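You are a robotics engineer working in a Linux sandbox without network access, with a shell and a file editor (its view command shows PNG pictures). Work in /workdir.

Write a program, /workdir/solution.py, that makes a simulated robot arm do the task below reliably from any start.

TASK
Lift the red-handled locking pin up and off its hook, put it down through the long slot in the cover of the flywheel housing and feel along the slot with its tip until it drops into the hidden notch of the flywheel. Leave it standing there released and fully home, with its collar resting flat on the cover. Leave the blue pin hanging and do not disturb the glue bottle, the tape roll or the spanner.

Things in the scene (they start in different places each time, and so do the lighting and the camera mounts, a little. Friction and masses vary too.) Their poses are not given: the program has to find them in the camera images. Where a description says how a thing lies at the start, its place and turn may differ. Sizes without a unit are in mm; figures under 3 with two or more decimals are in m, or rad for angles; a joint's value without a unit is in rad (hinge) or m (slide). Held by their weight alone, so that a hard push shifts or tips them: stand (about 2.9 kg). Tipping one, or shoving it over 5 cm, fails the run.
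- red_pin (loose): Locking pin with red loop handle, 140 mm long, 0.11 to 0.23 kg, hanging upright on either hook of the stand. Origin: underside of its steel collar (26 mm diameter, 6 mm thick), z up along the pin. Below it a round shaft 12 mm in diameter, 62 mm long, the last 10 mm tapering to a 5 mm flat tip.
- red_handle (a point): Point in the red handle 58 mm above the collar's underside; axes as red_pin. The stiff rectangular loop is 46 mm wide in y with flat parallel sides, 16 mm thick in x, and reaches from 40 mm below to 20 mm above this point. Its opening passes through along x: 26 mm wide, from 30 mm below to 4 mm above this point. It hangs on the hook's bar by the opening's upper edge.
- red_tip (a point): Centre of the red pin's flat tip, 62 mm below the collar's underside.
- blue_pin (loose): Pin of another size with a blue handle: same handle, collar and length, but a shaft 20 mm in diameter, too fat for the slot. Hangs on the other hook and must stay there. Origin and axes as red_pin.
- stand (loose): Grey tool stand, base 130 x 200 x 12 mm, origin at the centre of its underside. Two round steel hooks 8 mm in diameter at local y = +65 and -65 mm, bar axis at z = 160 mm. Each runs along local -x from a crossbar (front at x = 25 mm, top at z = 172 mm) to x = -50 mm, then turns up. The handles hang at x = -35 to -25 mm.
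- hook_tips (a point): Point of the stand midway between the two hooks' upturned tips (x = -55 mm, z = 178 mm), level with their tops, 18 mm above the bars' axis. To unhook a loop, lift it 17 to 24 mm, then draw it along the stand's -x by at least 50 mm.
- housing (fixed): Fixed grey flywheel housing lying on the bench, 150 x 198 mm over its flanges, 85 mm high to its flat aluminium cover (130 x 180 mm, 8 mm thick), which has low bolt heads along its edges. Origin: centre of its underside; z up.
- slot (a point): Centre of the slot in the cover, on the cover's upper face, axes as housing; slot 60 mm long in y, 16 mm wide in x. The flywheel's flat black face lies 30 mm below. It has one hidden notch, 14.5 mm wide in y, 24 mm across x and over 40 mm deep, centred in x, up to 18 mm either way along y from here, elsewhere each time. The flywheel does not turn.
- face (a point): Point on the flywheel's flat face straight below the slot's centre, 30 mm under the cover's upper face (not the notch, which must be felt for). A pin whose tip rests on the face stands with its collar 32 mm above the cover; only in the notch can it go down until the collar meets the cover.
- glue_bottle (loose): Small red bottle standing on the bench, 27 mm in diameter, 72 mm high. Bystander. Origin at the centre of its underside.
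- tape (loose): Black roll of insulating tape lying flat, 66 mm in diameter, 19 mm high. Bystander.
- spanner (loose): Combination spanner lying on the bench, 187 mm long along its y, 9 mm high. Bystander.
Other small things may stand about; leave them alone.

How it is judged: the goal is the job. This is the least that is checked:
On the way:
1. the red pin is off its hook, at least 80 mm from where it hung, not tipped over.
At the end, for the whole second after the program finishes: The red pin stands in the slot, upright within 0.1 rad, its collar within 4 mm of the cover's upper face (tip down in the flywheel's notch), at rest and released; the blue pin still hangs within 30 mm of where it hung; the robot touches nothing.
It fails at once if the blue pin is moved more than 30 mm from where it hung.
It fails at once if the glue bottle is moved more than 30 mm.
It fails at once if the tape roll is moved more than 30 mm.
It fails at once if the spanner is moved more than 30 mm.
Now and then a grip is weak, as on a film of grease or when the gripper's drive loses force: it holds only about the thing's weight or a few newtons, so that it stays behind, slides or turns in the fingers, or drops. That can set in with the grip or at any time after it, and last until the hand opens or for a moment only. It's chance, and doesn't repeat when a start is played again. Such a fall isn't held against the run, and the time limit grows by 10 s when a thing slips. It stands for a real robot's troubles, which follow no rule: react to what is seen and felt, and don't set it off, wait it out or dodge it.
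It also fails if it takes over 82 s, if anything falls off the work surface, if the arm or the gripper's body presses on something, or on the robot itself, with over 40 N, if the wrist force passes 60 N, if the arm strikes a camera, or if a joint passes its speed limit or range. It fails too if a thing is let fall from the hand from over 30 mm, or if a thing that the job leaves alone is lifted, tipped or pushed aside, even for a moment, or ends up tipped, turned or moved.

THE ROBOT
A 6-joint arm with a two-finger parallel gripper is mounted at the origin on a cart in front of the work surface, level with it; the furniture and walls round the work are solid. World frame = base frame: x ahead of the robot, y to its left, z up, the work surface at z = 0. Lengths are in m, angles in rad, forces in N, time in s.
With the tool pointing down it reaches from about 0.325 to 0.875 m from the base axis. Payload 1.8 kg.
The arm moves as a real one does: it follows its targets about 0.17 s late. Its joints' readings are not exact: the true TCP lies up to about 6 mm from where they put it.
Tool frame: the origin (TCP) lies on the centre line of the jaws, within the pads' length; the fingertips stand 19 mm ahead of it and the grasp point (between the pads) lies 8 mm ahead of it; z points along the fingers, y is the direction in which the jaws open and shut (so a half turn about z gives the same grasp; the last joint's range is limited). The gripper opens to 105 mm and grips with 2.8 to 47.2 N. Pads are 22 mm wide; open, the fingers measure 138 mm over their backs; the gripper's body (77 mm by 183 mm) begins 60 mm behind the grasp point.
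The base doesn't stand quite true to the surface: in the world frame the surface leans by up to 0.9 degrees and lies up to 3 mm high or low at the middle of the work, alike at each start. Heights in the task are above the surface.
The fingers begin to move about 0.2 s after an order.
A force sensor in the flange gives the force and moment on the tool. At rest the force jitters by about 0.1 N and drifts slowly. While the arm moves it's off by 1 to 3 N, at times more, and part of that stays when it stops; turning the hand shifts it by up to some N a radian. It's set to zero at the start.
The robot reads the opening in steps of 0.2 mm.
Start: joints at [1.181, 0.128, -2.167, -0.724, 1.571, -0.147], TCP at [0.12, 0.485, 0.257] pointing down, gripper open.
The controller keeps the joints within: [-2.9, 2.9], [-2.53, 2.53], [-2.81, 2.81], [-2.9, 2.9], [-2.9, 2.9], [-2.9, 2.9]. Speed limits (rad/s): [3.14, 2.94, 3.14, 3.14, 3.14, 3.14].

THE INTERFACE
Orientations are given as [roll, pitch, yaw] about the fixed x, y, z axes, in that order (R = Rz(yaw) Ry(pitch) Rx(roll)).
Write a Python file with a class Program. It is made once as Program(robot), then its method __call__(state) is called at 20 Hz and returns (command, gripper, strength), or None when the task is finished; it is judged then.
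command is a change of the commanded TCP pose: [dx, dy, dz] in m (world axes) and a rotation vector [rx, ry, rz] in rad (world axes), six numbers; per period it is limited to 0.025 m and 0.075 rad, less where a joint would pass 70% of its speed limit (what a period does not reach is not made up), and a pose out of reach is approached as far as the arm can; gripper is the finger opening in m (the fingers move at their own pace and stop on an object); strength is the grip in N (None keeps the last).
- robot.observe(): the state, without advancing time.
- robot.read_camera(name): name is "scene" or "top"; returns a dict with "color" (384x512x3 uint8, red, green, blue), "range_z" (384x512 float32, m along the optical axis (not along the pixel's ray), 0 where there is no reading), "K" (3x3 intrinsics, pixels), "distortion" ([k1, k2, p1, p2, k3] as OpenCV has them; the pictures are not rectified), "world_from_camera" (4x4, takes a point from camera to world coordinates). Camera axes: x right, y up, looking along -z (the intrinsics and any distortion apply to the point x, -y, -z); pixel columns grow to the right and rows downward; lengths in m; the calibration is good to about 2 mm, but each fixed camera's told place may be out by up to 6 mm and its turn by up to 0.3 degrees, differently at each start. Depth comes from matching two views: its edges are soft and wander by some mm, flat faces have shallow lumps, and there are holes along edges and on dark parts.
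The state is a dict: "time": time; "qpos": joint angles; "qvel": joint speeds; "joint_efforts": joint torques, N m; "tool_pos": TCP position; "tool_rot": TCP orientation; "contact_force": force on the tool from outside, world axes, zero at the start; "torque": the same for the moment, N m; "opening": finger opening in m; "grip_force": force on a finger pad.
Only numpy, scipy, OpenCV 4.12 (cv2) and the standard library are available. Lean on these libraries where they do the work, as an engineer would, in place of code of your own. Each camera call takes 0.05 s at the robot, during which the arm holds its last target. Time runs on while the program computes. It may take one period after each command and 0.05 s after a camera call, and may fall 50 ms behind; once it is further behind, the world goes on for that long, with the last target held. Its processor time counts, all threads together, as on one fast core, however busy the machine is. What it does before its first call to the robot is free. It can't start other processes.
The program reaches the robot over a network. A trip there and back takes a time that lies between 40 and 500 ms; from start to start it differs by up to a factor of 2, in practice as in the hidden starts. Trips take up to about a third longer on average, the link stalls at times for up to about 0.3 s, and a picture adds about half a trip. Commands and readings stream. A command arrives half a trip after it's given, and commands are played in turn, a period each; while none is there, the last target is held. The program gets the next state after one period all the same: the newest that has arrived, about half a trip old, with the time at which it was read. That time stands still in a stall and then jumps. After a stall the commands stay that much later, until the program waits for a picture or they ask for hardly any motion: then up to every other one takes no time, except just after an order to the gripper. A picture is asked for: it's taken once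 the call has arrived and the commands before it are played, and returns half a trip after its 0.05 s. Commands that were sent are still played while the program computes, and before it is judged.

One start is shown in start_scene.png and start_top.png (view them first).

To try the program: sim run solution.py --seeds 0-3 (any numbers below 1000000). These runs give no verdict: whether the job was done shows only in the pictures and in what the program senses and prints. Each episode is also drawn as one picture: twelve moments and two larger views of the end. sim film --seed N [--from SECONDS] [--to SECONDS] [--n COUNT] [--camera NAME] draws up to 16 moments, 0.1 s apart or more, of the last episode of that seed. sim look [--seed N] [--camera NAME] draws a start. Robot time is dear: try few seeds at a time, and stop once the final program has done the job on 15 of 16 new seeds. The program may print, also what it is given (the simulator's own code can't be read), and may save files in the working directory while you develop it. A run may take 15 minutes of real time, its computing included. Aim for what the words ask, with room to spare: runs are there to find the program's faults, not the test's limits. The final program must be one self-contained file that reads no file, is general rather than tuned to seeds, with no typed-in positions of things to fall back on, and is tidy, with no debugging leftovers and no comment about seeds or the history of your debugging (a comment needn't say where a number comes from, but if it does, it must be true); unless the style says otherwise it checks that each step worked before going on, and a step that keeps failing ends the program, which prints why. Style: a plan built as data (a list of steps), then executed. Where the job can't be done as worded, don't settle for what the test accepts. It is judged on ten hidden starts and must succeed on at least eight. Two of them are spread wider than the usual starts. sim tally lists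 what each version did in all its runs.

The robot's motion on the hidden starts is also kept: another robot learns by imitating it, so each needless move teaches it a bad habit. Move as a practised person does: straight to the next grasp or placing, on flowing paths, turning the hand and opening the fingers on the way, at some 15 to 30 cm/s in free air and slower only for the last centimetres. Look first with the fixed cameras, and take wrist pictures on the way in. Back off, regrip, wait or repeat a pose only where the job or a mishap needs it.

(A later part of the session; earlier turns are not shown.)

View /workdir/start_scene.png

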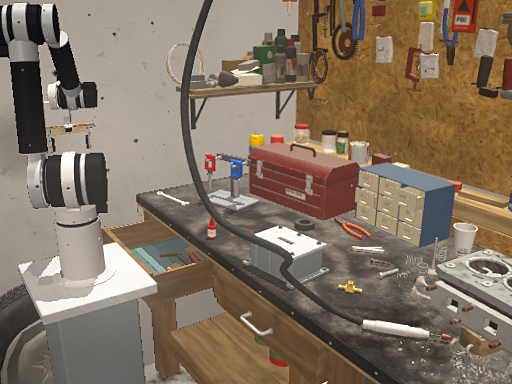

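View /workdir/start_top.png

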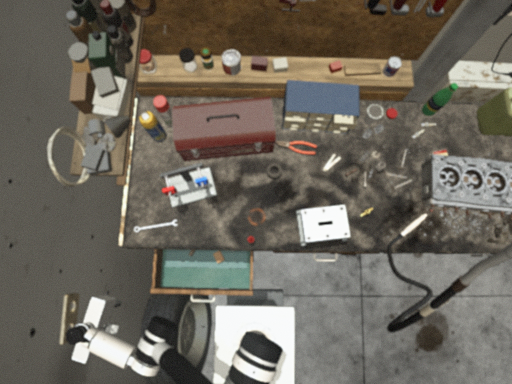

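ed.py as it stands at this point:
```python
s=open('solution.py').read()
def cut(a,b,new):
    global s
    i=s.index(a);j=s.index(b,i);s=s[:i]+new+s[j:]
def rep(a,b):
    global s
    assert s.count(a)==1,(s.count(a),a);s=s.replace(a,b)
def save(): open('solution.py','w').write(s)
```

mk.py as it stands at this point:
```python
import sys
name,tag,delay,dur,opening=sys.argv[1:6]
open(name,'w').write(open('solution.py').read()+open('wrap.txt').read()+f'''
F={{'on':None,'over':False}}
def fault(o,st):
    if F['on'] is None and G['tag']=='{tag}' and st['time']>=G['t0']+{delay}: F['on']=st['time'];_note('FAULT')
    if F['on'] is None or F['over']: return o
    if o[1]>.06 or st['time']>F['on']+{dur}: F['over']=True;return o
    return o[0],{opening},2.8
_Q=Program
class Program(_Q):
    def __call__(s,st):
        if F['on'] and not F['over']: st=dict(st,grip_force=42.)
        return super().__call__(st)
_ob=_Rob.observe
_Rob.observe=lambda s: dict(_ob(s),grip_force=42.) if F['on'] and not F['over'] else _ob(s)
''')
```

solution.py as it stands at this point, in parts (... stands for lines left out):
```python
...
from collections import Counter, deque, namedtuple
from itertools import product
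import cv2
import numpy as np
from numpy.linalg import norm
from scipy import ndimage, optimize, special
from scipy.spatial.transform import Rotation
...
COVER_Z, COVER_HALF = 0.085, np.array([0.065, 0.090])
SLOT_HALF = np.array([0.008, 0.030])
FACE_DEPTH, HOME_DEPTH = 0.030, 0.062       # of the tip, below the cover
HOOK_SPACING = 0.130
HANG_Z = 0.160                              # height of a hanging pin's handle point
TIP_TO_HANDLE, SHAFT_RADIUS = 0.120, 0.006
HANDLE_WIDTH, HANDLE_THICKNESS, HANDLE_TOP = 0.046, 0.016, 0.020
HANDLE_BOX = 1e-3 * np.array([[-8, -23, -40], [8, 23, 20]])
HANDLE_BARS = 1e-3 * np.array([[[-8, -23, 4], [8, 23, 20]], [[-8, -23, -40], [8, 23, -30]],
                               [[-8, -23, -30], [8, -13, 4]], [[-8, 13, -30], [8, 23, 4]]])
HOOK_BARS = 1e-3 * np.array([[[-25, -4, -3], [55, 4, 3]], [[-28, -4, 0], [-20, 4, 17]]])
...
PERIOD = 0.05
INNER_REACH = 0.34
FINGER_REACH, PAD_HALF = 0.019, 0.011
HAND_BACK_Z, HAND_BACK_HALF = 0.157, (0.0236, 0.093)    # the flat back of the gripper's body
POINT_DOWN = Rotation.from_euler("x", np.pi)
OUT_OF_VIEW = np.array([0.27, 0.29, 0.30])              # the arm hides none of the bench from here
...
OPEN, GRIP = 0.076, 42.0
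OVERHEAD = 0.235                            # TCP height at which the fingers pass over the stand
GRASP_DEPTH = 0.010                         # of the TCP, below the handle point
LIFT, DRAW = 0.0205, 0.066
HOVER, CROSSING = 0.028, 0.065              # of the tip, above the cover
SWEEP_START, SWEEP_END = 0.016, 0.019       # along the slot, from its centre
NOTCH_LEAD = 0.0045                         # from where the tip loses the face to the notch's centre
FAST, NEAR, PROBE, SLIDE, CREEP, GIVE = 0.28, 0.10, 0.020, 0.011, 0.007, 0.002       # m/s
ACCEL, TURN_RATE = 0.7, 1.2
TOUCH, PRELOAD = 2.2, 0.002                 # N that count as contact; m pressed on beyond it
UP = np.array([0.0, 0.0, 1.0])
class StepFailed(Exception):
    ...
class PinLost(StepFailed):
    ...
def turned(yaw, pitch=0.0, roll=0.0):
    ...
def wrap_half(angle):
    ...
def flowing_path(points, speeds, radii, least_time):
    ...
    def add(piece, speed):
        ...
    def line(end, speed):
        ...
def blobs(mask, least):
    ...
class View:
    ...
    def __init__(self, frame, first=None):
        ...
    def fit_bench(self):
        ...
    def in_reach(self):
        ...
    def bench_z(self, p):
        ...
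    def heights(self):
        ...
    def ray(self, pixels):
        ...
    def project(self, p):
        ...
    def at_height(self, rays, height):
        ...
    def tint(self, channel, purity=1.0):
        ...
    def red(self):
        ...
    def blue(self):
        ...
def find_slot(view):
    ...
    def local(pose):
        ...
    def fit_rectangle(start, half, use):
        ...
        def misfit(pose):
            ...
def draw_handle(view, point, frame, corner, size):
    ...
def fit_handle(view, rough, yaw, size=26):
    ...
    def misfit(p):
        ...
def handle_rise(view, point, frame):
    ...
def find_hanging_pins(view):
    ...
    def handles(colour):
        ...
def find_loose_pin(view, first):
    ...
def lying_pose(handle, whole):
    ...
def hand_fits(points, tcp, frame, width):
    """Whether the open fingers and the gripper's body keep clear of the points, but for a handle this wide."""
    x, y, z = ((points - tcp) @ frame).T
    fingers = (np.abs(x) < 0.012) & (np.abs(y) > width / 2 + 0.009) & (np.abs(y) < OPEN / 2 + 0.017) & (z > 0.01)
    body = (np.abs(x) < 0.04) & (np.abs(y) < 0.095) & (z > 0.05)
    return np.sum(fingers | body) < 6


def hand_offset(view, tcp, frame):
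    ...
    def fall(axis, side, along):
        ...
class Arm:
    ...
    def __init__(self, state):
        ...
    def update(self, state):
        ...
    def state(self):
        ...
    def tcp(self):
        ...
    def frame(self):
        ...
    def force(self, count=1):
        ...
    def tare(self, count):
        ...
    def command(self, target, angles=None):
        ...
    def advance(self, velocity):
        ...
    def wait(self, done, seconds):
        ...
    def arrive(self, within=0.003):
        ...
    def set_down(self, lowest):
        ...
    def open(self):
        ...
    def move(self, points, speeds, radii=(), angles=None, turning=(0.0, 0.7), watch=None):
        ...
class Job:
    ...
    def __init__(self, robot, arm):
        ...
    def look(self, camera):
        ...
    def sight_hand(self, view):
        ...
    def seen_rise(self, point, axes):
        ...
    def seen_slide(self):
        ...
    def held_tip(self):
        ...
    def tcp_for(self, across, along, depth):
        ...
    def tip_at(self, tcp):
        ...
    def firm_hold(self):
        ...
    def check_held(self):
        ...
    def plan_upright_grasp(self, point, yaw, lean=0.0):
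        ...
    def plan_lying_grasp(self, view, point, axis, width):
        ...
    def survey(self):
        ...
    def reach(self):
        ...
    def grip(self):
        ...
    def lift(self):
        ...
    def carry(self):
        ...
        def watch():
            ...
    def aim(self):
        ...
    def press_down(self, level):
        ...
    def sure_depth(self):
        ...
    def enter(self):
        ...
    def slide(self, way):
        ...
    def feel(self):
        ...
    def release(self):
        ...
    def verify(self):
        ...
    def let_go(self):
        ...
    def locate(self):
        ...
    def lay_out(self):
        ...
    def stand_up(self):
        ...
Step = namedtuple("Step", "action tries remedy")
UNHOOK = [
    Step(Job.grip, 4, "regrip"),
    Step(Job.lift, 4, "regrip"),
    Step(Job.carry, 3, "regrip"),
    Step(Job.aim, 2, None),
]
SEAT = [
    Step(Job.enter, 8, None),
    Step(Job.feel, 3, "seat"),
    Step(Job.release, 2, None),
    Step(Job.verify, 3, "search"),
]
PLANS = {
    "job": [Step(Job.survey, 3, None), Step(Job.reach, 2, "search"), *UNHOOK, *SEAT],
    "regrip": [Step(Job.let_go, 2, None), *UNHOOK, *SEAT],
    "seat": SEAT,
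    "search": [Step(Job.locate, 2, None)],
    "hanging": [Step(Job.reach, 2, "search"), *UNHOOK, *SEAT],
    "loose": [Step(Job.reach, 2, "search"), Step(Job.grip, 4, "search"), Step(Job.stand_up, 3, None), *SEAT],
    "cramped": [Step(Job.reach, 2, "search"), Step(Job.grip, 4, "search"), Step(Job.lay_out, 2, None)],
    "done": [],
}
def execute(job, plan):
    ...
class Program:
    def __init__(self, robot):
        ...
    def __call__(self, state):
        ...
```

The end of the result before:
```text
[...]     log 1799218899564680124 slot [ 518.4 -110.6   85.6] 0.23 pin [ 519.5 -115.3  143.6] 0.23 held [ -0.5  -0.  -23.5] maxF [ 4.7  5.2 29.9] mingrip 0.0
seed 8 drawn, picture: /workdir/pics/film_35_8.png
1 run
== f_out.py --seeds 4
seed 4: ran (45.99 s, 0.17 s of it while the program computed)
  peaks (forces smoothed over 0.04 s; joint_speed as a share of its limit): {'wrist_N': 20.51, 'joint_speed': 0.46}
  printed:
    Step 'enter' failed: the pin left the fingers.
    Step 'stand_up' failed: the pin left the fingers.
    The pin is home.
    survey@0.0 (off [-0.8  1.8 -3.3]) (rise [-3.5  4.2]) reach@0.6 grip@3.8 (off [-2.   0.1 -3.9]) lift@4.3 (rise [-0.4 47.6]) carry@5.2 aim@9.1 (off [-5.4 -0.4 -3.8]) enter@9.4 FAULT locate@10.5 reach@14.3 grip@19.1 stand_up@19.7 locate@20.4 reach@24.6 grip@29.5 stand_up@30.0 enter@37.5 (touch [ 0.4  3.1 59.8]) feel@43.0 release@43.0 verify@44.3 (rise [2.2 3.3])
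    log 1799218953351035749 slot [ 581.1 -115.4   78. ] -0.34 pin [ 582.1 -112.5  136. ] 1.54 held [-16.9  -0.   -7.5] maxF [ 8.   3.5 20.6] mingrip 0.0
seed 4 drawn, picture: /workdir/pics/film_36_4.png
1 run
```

```bash
cd /workdir; cat > e4.py <<'E'
from ed import *
rep("body = (np.abs(x) < 0.04) & (np.abs(y) < 0.095) & (z > 0.05)","body = (np.abs(x) < 0.062) & (np.abs(y) < 0.105) & (z > 0.045)")
save()
E
python3 e4.py; python3 mk.py f_drop.py carry 1.6 .35 .05; python3 mk.py f_snag.py carry 0 .25 .048; sim run f_drop.py --seeds 1; sim run f_snag.py --seeds 6; sed -n '/^class Job/,$p' solution.py
```

```text
seed 1: ran (13.52 s, 0.16 s of it while the program computed)
  peaks (forces smoothed over 0.04 s; joint_speed as a share of its limit): {'wrist_N': 2.73, 'joint_speed': 0.3}
  printed:
    Step 'carry' failed: the pin left the fingers.
    Step 'locate' failed: there is no room for the hand at the fallen pin.
    Giving up at step 'locate': there is no room for the hand at the fallen pin.
    survey@0.0 (off [-2.2  5.1 -0.4]) (rise [-4.9 -2.5]) reach@0.7 grip@3.8 (off [-2.3  4.9 -0.3]) lift@4.4 (rise [4.  2.6]) carry@5.4 FAULT locate@8.0 locate@11.2
    log 1799218991395406324 slot [569.  -58.7  80.3] 0.36 pin [576.7  81.1   1.9] 0.30 held [-0.5 -0.   8.7] maxF [0. 0. 0.] mingrip 0.0
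seed 1 drawn, picture: /workdir/pics/film_37_1.png
1 run
seed 6: ran (27.39 s, 0.11 s of it while the program computed)
  peaks (forces smoothed over 0.04 s; joint_speed as a share of its limit): {'wrist_N': 23.98, 'joint_speed': 0.2}
  printed:
    Step 'carry' failed: the loop caught on the hook.
    Step 'enter' failed: the tip landed on the cover.
    Step 'enter' failed: the tip landed on the cover.
    The pin is home.
    survey@0.0 (off [-0.7 -1.9 -1.6]) (rise [-2.5  0.1]) reach@0.5 grip@3.9 (off [ 1.3 -2.3  0.6]) lift@4.4 (rise [2.6 1.5]) carry@5.3 FAULT let_go@6.2 grip@8.6 (off [ 0.7 -2.2  0.7]) lift@9.1 (rise [0.5 6.9]) carry@10.0 aim@13.8 (off [ 0.6 -2.3  1.2]) enter@14.0 (touch [ 1.2 16.1 -1.9]) (rise [0.6 4.2]) enter@15.3 (touch [ 8.6 15.5 -1.9]) (rise [2.6 3. ]) enter@17.4 (touch [-5.8 16.5 28. ]) feel@21.2 (gap [-7.2 11.1 29.3]) (touch [-7.4  6.8 58.9]) release@24.5 verify@25.8 (rise [-0.1  4. ])
    log 1799219037475969061 slot [ 495.8 -152.3   82.8] -0.10 pin [ 496.5 -145.5  140.8] 0.06 held [ 0.5 -0.   9.9] maxF [ 7.6  3.4 20.5] mingrip 0.0
seed 6 drawn, picture: /workdir/pics/film_38_6.png
1 run
class Job:
    """What is known of the scene, and the steps. Places are as the top camera sees them."""

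    def __init__(self, robot, arm):
        self.robot, self.arm = robot, arm
        self.first_view = {}
        self.offset = np.zeros(3)       # from the joints' idea of the hand's place to the top camera's
        self.scene_bias = 0.0           # how much too high the scene camera shows the handle
        self.slot = self.slot_yaw = self.slot_axes = None
        self.hook = self.stand = self.stand_axes = None     # where the red pin hung; midway between the pins
        self.pin = self.pin_axes = None             # handle point and axes of the pin at rest
        self.grasp = self.grasp_angles = None       # the hand's pose for taking it
        self.held = self.held_axes = None           # handle point and axes in the hand's frame
        self.work_angles = None                     # the hand's angles at the slot
        self.width = HANDLE_WIDTH                   # of the handle between the jaws
        self.doubt = 0.0                            # in the tip's place along the slot
        self.entries = deque()                      # places in the slot's frame at which to try the tip

    def look(self, camera):
        view = View(self.robot.read_camera(camera), self.first_view.get(camera))
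        self.first_view.setdefault(camera, view)
        self.arm.update(self.robot.observe())
        return view

    def sight_hand(self, view):
        self.offset = hand_offset(view, self.arm.tcp, self.arm.frame)

    def seen_rise(self, point, axes):
        """Bounds on how far above point the scene camera shows the handle point."""
        view = self.look("scene")
        level = view.bench_z(point) - self.first_view["top"].bench_z(point) + self.scene_bias
        return handle_rise(view, point + level * UP, axes)

    def seen_slide(self):
        """Bounds on how far the pin has slid up in the fingers."""
        frame = self.arm.frame
        return self.seen_rise(self.arm.tcp + self.offset + frame @ self.held, frame @ self.held_axes)

    def held_tip(self):
        return self.held - TIP_TO_HANDLE * self.held_axes[:, 2]

    def tcp_for(self, across, along, depth):
        """The TCP position that puts the tip at this place in the slot."""
        tip = self.slot + self.slot_axes @ [across, along, -depth]
        return tip - self.offset - turned(*self.work_angles) @ self.held_tip()

    def tip_at(self, tcp):
        """The tip's place across and along the slot, and its depth, for a TCP position."""
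        return (tcp - self.tcp_for(0, 0, 0)) @ self.slot_axes * [1, 1, -1]

    def firm_hold(self):
        return abs(self.arm.state["opening"] - self.width) < 0.006 and self.arm.state["grip_force"] > 0.5 * GRIP

    def check_held(self):
        if self.arm.state["opening"] < self.width - 0.006:
            raise PinLost("the pin left the fingers")

    def plan_upright_grasp(self, point, yaw, lean=0.0):
        """Take a hanging or standing pin along its own axis."""
        self.pin, self.pin_axes, self.width = point, turned(yaw, lean), HANDLE_WIDTH
        self.grasp, self.grasp_angles = point - GRASP_DEPTH * self.pin_axes[:, 2], (yaw, lean, 0.0)
        self.work_angles, self.doubt = (self.slot_yaw, 0.0, 0.0), 0.0

    def plan_lying_grasp(self, view, point, axis, width):
        """Take a fallen pin with the hand leaning to the handle's end; leaning the other way stands it up.

        Returns whether there is room to lean that far.
        """
        bearing = np.arctan2(point[1], point[0])
        yaw = bearing + wrap_half(np.arctan2(axis[1], axis[0]) - bearing)
        lean = np.arctan2(axis @ turned(yaw)[:, 0], axis[2])
        way = np.sign(lean)
        self.pin, self.pin_axes, self.width, self.doubt = point, turned(yaw, lean), width, 0.012
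        # At the slot the hand leans towards the stand, the middle of the bench, if that is far enough off.
        to_stand = self.stand - self.slot
        side = np.sign(to_stand[1]) * (1 if norm(to_stand[:2]) > 0.36 else -1)
        about = view.points[view.in_reach() & (view.heights() < 0.25)]
        for tilt in (0.55, 0.7, 0.4, 0.85, 0.0, -0.3, -0.6):
            self.grasp = point - GRASP_DEPTH * axis
            if width == HANDLE_WIDTH:       # lying flat: the fingertips stay just above its underside
                self.grasp += UP * (FINGER_REACH * np.cos(tilt) + PAD_HALF * abs(np.sin(tilt)) - 0.006)
            else:                           # on edge: the pads bear on the loop's upper bar
                self.grasp += UP * 0.008
            if hand_fits(about, self.grasp, turned(yaw, way * tilt), width):
                self.grasp_angles = (yaw, way * tilt, 0.0)
                self.work_angles = (self.slot_yaw - side * way * np.pi / 2, way * tilt - lean, 0.0)
                return tilt > 0
        raise StepFailed("there is no room for the hand at the fallen pin")

    def survey(self):
        yield self.arm.command(self.arm.target)
        view = self.look("top")
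        self.slot, self.slot_yaw = find_slot(view)
        self.slot_axes = turned(self.slot_yaw)
        pins = find_hanging_pins(view)
        if pins is None:
            raise StepFailed("no red and blue handles hang side by side")
        red, blue, yaw = pins
        self.hook, self.stand, self.stand_axes = red, (red + blue) / 2, turned(yaw)
        self.plan_upright_grasp(red, yaw)
        self.sight_hand(view)
        least, most = self.seen_rise(self.pin, self.pin_axes)
        if most - least < 0.005:
            self.scene_bias = np.clip((least + most) / 2, -0.005, 0.005)

    def reach(self):
        arm = self.arm
        grasp, out = self.grasp - self.offset, turned(*self.grasp_angles)[:, 2]
        above = grasp + out * max(0.07, (OVERHEAD - grasp[2]) / out[2])
        arm.opening = OPEN
        yield from arm.move([above, grasp], [FAST, NEAR], [0.04], self.grasp_angles, (0.0, 0.55))
        yield from arm.arrive()

    def grip(self):
        arm = self.arm
        arm.opening = self.width - 0.014
        yield arm.command(arm.target)
        if not self.doubt:
            self.sight_hand(self.look("top"))
        arm.tare(4)
        self.held = (self.pin - self.offset - arm.tcp) @ arm.frame * [1, 0, 1]    # the jaws centre it in y
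        self.held_axes = turned(*self.grasp_angles).T @ self.pin_axes
        self.entries = deque((across, SWEEP_START - self.doubt) for across in (0, 0.006, -0.006, 0.012, -0.012))
        if not (yield from arm.wait(self.firm_hold, 1.2)):
            raise StepFailed("the fingers have no firm hold of the handle")

    def lift(self):
        """Lift the loop clear of the hook's tip; the pin must be seen to rise, or its weight be felt."""
        arm = self.arm
        yield from arm.move([arm.target + LIFT * UP], [NEAR])
        yield from arm.arrive(0.002)
        least, most = self.seen_slide()
        came = most > -0.0045 and (least > -0.0045 or (yield from arm.wait(lambda: arm.force(4)[2] < -0.6, 0.4)))
        if not (came and self.firm_hold()):
            raise StepFailed("the pin did not come up firmly with the hand")

    def carry(self):
        """Draw the loop off the hook and swing round the stand's front corner to above the slot."""
        arm = self.arm
        start, (back, side, _) = arm.target, self.pin_axes.T
        high, hover = (self.tcp_for(*self.entries[0], -height) for height in (CROSSING, HOVER))
        free = start - DRAW * back
        middle = self.stand - self.offset
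        side = side * np.sign((high - middle) @ side)
        risen = np.array([*(free + 0.02 * side)[:2], high[2]])
        corner = risen + side * (0.125 - (risen - middle) @ side)
        corner[:2] *= max(1.0, INNER_REACH / norm(corner[:2]))
        detour = [corner] if (high - corner) @ back > 0 and (high - corner) @ side > 0.01 else []
        arm.tare(3)

        def watch():
            self.check_held()
            if norm(arm.tcp - start) < 0.045 and arm.force(2) @ back > 4.0:
                raise StepFailed("the loop caught on the hook")

        yield from arm.move([start - 0.025 * back, free, risen, *detour, high, hover],
                            [0.045, NEAR, 0.2, *[FAST] * len(detour), FAST, NEAR],
                            [0.002, 0.016, 0.04, *[0.05] * len(detour), 0.04],
                            self.work_angles, (0.45, 0.9), watch)
        yield from arm.arrive()
        self.check_held()

    def aim(self):
        yield self.arm.command(self.arm.target)
        self.sight_hand(self.look("top"))

    def press_down(self, level):
        """Lower the tip until it bears on something, slowly at depth level and at home. Returns its depth."""
        arm = self.arm
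        while arm.force()[2] < TOUCH + 0.5 * norm(arm.force()[:2]) and arm.force()[2] < 8.0:
            self.check_held()
            depth = self.tip_at(arm.target)[2]
            if depth > HOME_DEPTH + 0.012:
                break
            expected = any(-0.004 < depth - stop < 0.005 for stop in (level, HOME_DEPTH))
            rub = arm.force(2) * [1, 1, 0]
            give = GIVE * rub / norm(rub) if norm(rub) > TOUCH else 0
            yield arm.advance(give - UP * (CREEP if expected else PROBE))
        yield arm.command(np.array([*arm.target[:2], arm.tcp[2] - PRELOAD]))
        return self.tip_at(arm.tcp)[2]

    def sure_depth(self):
        """Allow for what the pin is seen to have slid; returns the least depth that its tip can have."""
        least, most = self.seen_slide()
        depth = self.tip_at(self.arm.tcp)[2]
        slide = (least + most) / 2 if most - least < 0.008 else min(max(least, 0.0), most)
        if abs(slide) > 0.004:
            self.held = self.held + slide * self.held_axes[:, 2]
        return depth - (most if most < 0.03 else slide + 0.012)

    def enter(self):
        """Put the tip down through the slot. If it lands on the cover, the next try is to one side."""
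        arm = self.arm
        entry = self.tcp_for(*self.entries[0], -0.005)
        if arm.target[2] < entry[2] + 0.008:
            entry[2] = max(entry[2], arm.tcp[2]) + 0.006
            yield from arm.move([np.array([*arm.target[:2], entry[2] + 0.003])], [NEAR])
            yield from arm.arrive()
        yield from arm.move([entry], [0.06], watch=self.check_held)
        arm.tare(8)
        depth = yield from self.press_down(FACE_DEPTH)
        if depth < FACE_DEPTH - 0.005 and self.sure_depth() < 0.012:
            self.entries.rotate(-1)
            raise StepFailed("the tip landed on the cover")

    def slide(self, way):
        """Draw the tip along the flywheel's face. True if the face falls away, False if it can go no further."""
        arm = self.arm
        along = way * self.slot_axes[:, 1]
        while True:
            self.check_held()
            force, lead = arm.force(), (arm.target - arm.tcp) @ along
            gap = force[2] < 0.8
            blocked = -force @ along > 7.0 + 0.5 * force[2] or lead > 0.02
            if blocked or way * self.tip_at(arm.tcp)[1] > SWEEP_END + self.doubt:
                yield arm.command(arm.target - along * lead)
                return False
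            if gap:
                yield arm.command(arm.target + along * (NOTCH_LEAD - lead))
                return True
            yield arm.advance(SLIDE * along + 0.0004 * np.clip(force[2] - 7.0, -4, 10) * UP)

    def feel(self):
        """Feel along the slot until the tip drops into the notch, and push the pin home."""
        arm = self.arm
        way, ends, depth = -1, 0, self.tip_at(arm.tcp)[2]
        unexpected, deadline = depth > FACE_DEPTH + 0.005, arm.state["time"] + 25.0
        while ends < 3 and arm.state["time"] < deadline:
            if abs(depth - HOME_DEPTH) < 0.004 or (unexpected and self.sure_depth() > FACE_DEPTH + 0.013):
                return
            depth = self.tip_at(arm.tcp)[2]
            if (yield from self.slide(way)):
                level, depth = depth, (yield from self.press_down(depth - 0.001))
                unexpected = depth - level > 0.005
            else:
                way, ends, unexpected = -way, ends + 1, True
        raise StepFailed("the tip found no notch")

    def release(self):
        arm = self.arm
        along = np.clip(self.tip_at(arm.tcp)[1], -SWEEP_END, SWEEP_END)
        self.pin = self.slot + self.slot_axes @ [0, along, TIP_TO_HANDLE - HOME_DEPTH]
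        self.pin_axes = arm.frame @ self.held_axes
        yield arm.command(arm.tcp)
        yield from arm.open()
        yield from arm.move([arm.target + 0.075 * UP], [0.18])
        yield from arm.arrive(0.015)

    def verify(self):
        yield self.arm.command(self.arm.target)
        least, most = self.seen_rise(self.pin, self.pin_axes)
        if not -0.012 < least < 0.008 and not -0.008 < most < 0.012:
            raise StepFailed("the handle is not seen at its seated height")
        print("The pin is home.")

    def let_go(self):
        """Set the pin back on its hook and open the fingers round it, for a new grip."""
        arm = self.arm
        grasp = self.grasp - self.offset
        if norm((arm.tcp - grasp)[:2]) > 0.04:
            raise StepFailed("the pin is too far from its hook to be set back")
        yield from arm.move([np.array([*grasp[:2], arm.target[2]])], [NEAR])
        yield from arm.arrive()
        yield from arm.set_down(grasp[2] + 0.001)
        yield from arm.open()
        yield from arm.move([grasp], [NEAR])
        yield from arm.arrive()

    def locate(self):
        """Move the arm out of the top view and find the pin. Returns the plan that suits how it rests."""
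        arm = self.arm
        yield from arm.open()
        clear = np.array([*arm.target[:2], max(OUT_OF_VIEW[2], arm.target[2] + 0.02)])
        yield from arm.move([clear, OUT_OF_VIEW], [0.2, FAST], [0.03], (0.0, 0.0, 0.0), (0.3, 1.0))
        yield from arm.arrive(0.01)
        view = self.look("top")
        pins = find_hanging_pins(view)
        if pins and abs((pins[0] - self.hook) @ self.stand_axes[:, 1]) < 0.015:
            self.plan_upright_grasp(pins[0], pins[2])
            return "hanging"
        handle, whole = find_loose_pin(view, self.first_view["top"])
        crown = np.median(handle[handle[:, 2] > np.percentile(handle[:, 2], 90) - 0.008], axis=0)
        across, along, height = (crown - self.slot) @ self.slot_axes
        proud = height - (TIP_TO_HANDLE + HANDLE_TOP - HOME_DEPTH)
        if abs(across) < 0.012 and abs(along) < 0.03 and abs(proud) < 0.006:
            print("The pin is home.")
            return "done"
        if abs(across) < 0.04 and abs(along) < 0.06 and proud > 0:
            lean = np.arctan2(across, height + FACE_DEPTH / 2)
            self.plan_upright_grasp(crown - HANDLE_TOP * turned(self.slot_yaw, lean)[:, 2], self.slot_yaw, lean)
            return "loose"
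        return "loose" if self.plan_lying_grasp(view, *lying_pose(handle, whole)) else "cramped"

    def lay_out(self):
        """Lay a pin from a cramped place on the cover, beside the slot, where it can be taken properly."""
        arm = self.arm
        yaw, pitch, _ = self.grasp_angles
        angles = (yaw + wrap_half(self.slot_yaw + np.pi / 2 - yaw), pitch, 0.0)
        above = self.slot + self.slot_axes @ [-0.02, 0, 0.042] - self.offset
        above -= turned(*angles) @ (0.6 * self.held + 0.4 * self.held_tip())
        yield from arm.move([np.array([*p[:2], OVERHEAD + 0.02]) for p in (arm.target, above)] + [above],
                            [0.2, FAST, 0.15], [0.04, 0.04], angles, (0.35, 0.8), self.check_held)
        yield from arm.arrive()
        arm.tare(3)
        yield from arm.set_down(above[2] - 0.04)
        return "search"

    def stand_up(self):
        """Lift a pin that was picked up again, and turn it upright on the way to the slot."""
        arm = self.arm
        hover = self.tcp_for(*self.entries[0], -HOVER)
        level = OVERHEAD + (0.09 if self.doubt else 0.02)
        yield from arm.move([np.array([*arm.target[:2], level]), np.array([*hover[:2], level]), hover],
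                            [0.2, FAST, 0.15], [0.04, 0.04], self.work_angles, (0.25, 0.9), self.check_held)
        yield from arm.arrive()


# ---------------------------------------------------------------- the plan

# remedy names the plan that follows a failure; None repeats the step. A lost pin is always searched for.
Step = namedtuple("Step", "action tries remedy")

UNHOOK = [
    Step(Job.grip, 4, "regrip"),
    Step(Job.lift, 4, "regrip"),
    Step(Job.carry, 3, "regrip"),
    Step(Job.aim, 2, None),
]
SEAT = [
    Step(Job.enter, 8, None),
    Step(Job.feel, 3, "seat"),
    Step(Job.release, 2, None),
    Step(Job.verify, 3, "search"),
]
PLANS = {
    "job": [Step(Job.survey, 3, None), Step(Job.reach, 2, "search"), *UNHOOK, *SEAT],
    "regrip": [Step(Job.let_go, 2, None), *UNHOOK, *SEAT],
    "seat": SEAT,
    "search": [Step(Job.locate, 2, None)],
    "hanging": [Step(Job.reach, 2, "search"), *UNHOOK, *SEAT],
    "loose": [Step(Job.reach, 2, "search"), Step(Job.grip, 4, "search"), Step(Job.stand_up, 3, None), *SEAT],
    "cramped": [Step(Job.reach, 2, "search"), Step(Job.grip, 4, "search"), Step(Job.lay_out, 2, None)],
    "done": [],
}


def execute(job, plan):
    """Run the steps in turn. A step may return the name of a plan to go on with."""
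    steps, failures = deque(plan), Counter()
    while steps:
        step = steps.popleft()
        try:
            sequel = yield from step.action(job)
        except StepFailed as why:
            name = step.action.__name__
            failures[name] += 1
            if failures[name] >= step.tries:
                print(f"Giving up at step '{name}': {why}.")
                return
            print(f"Step '{name}' failed: {why}.")
            sequel = "search" if isinstance(why, PinLost) else step.remedy
            steps.appendleft(step)
        if sequel:
            steps = deque(PLANS[sequel])


class Program:
    def __init__(self, robot):
        self.robot = robot
        self.arm = self.commands = None

    def __call__(self, state):
        if self.arm is None:
            self.arm = Arm(state)
            self.commands = execute(Job(self.robot, self.arm), PLANS["job"])
        self.arm.update(state)
        return next(self.commands, None)
```

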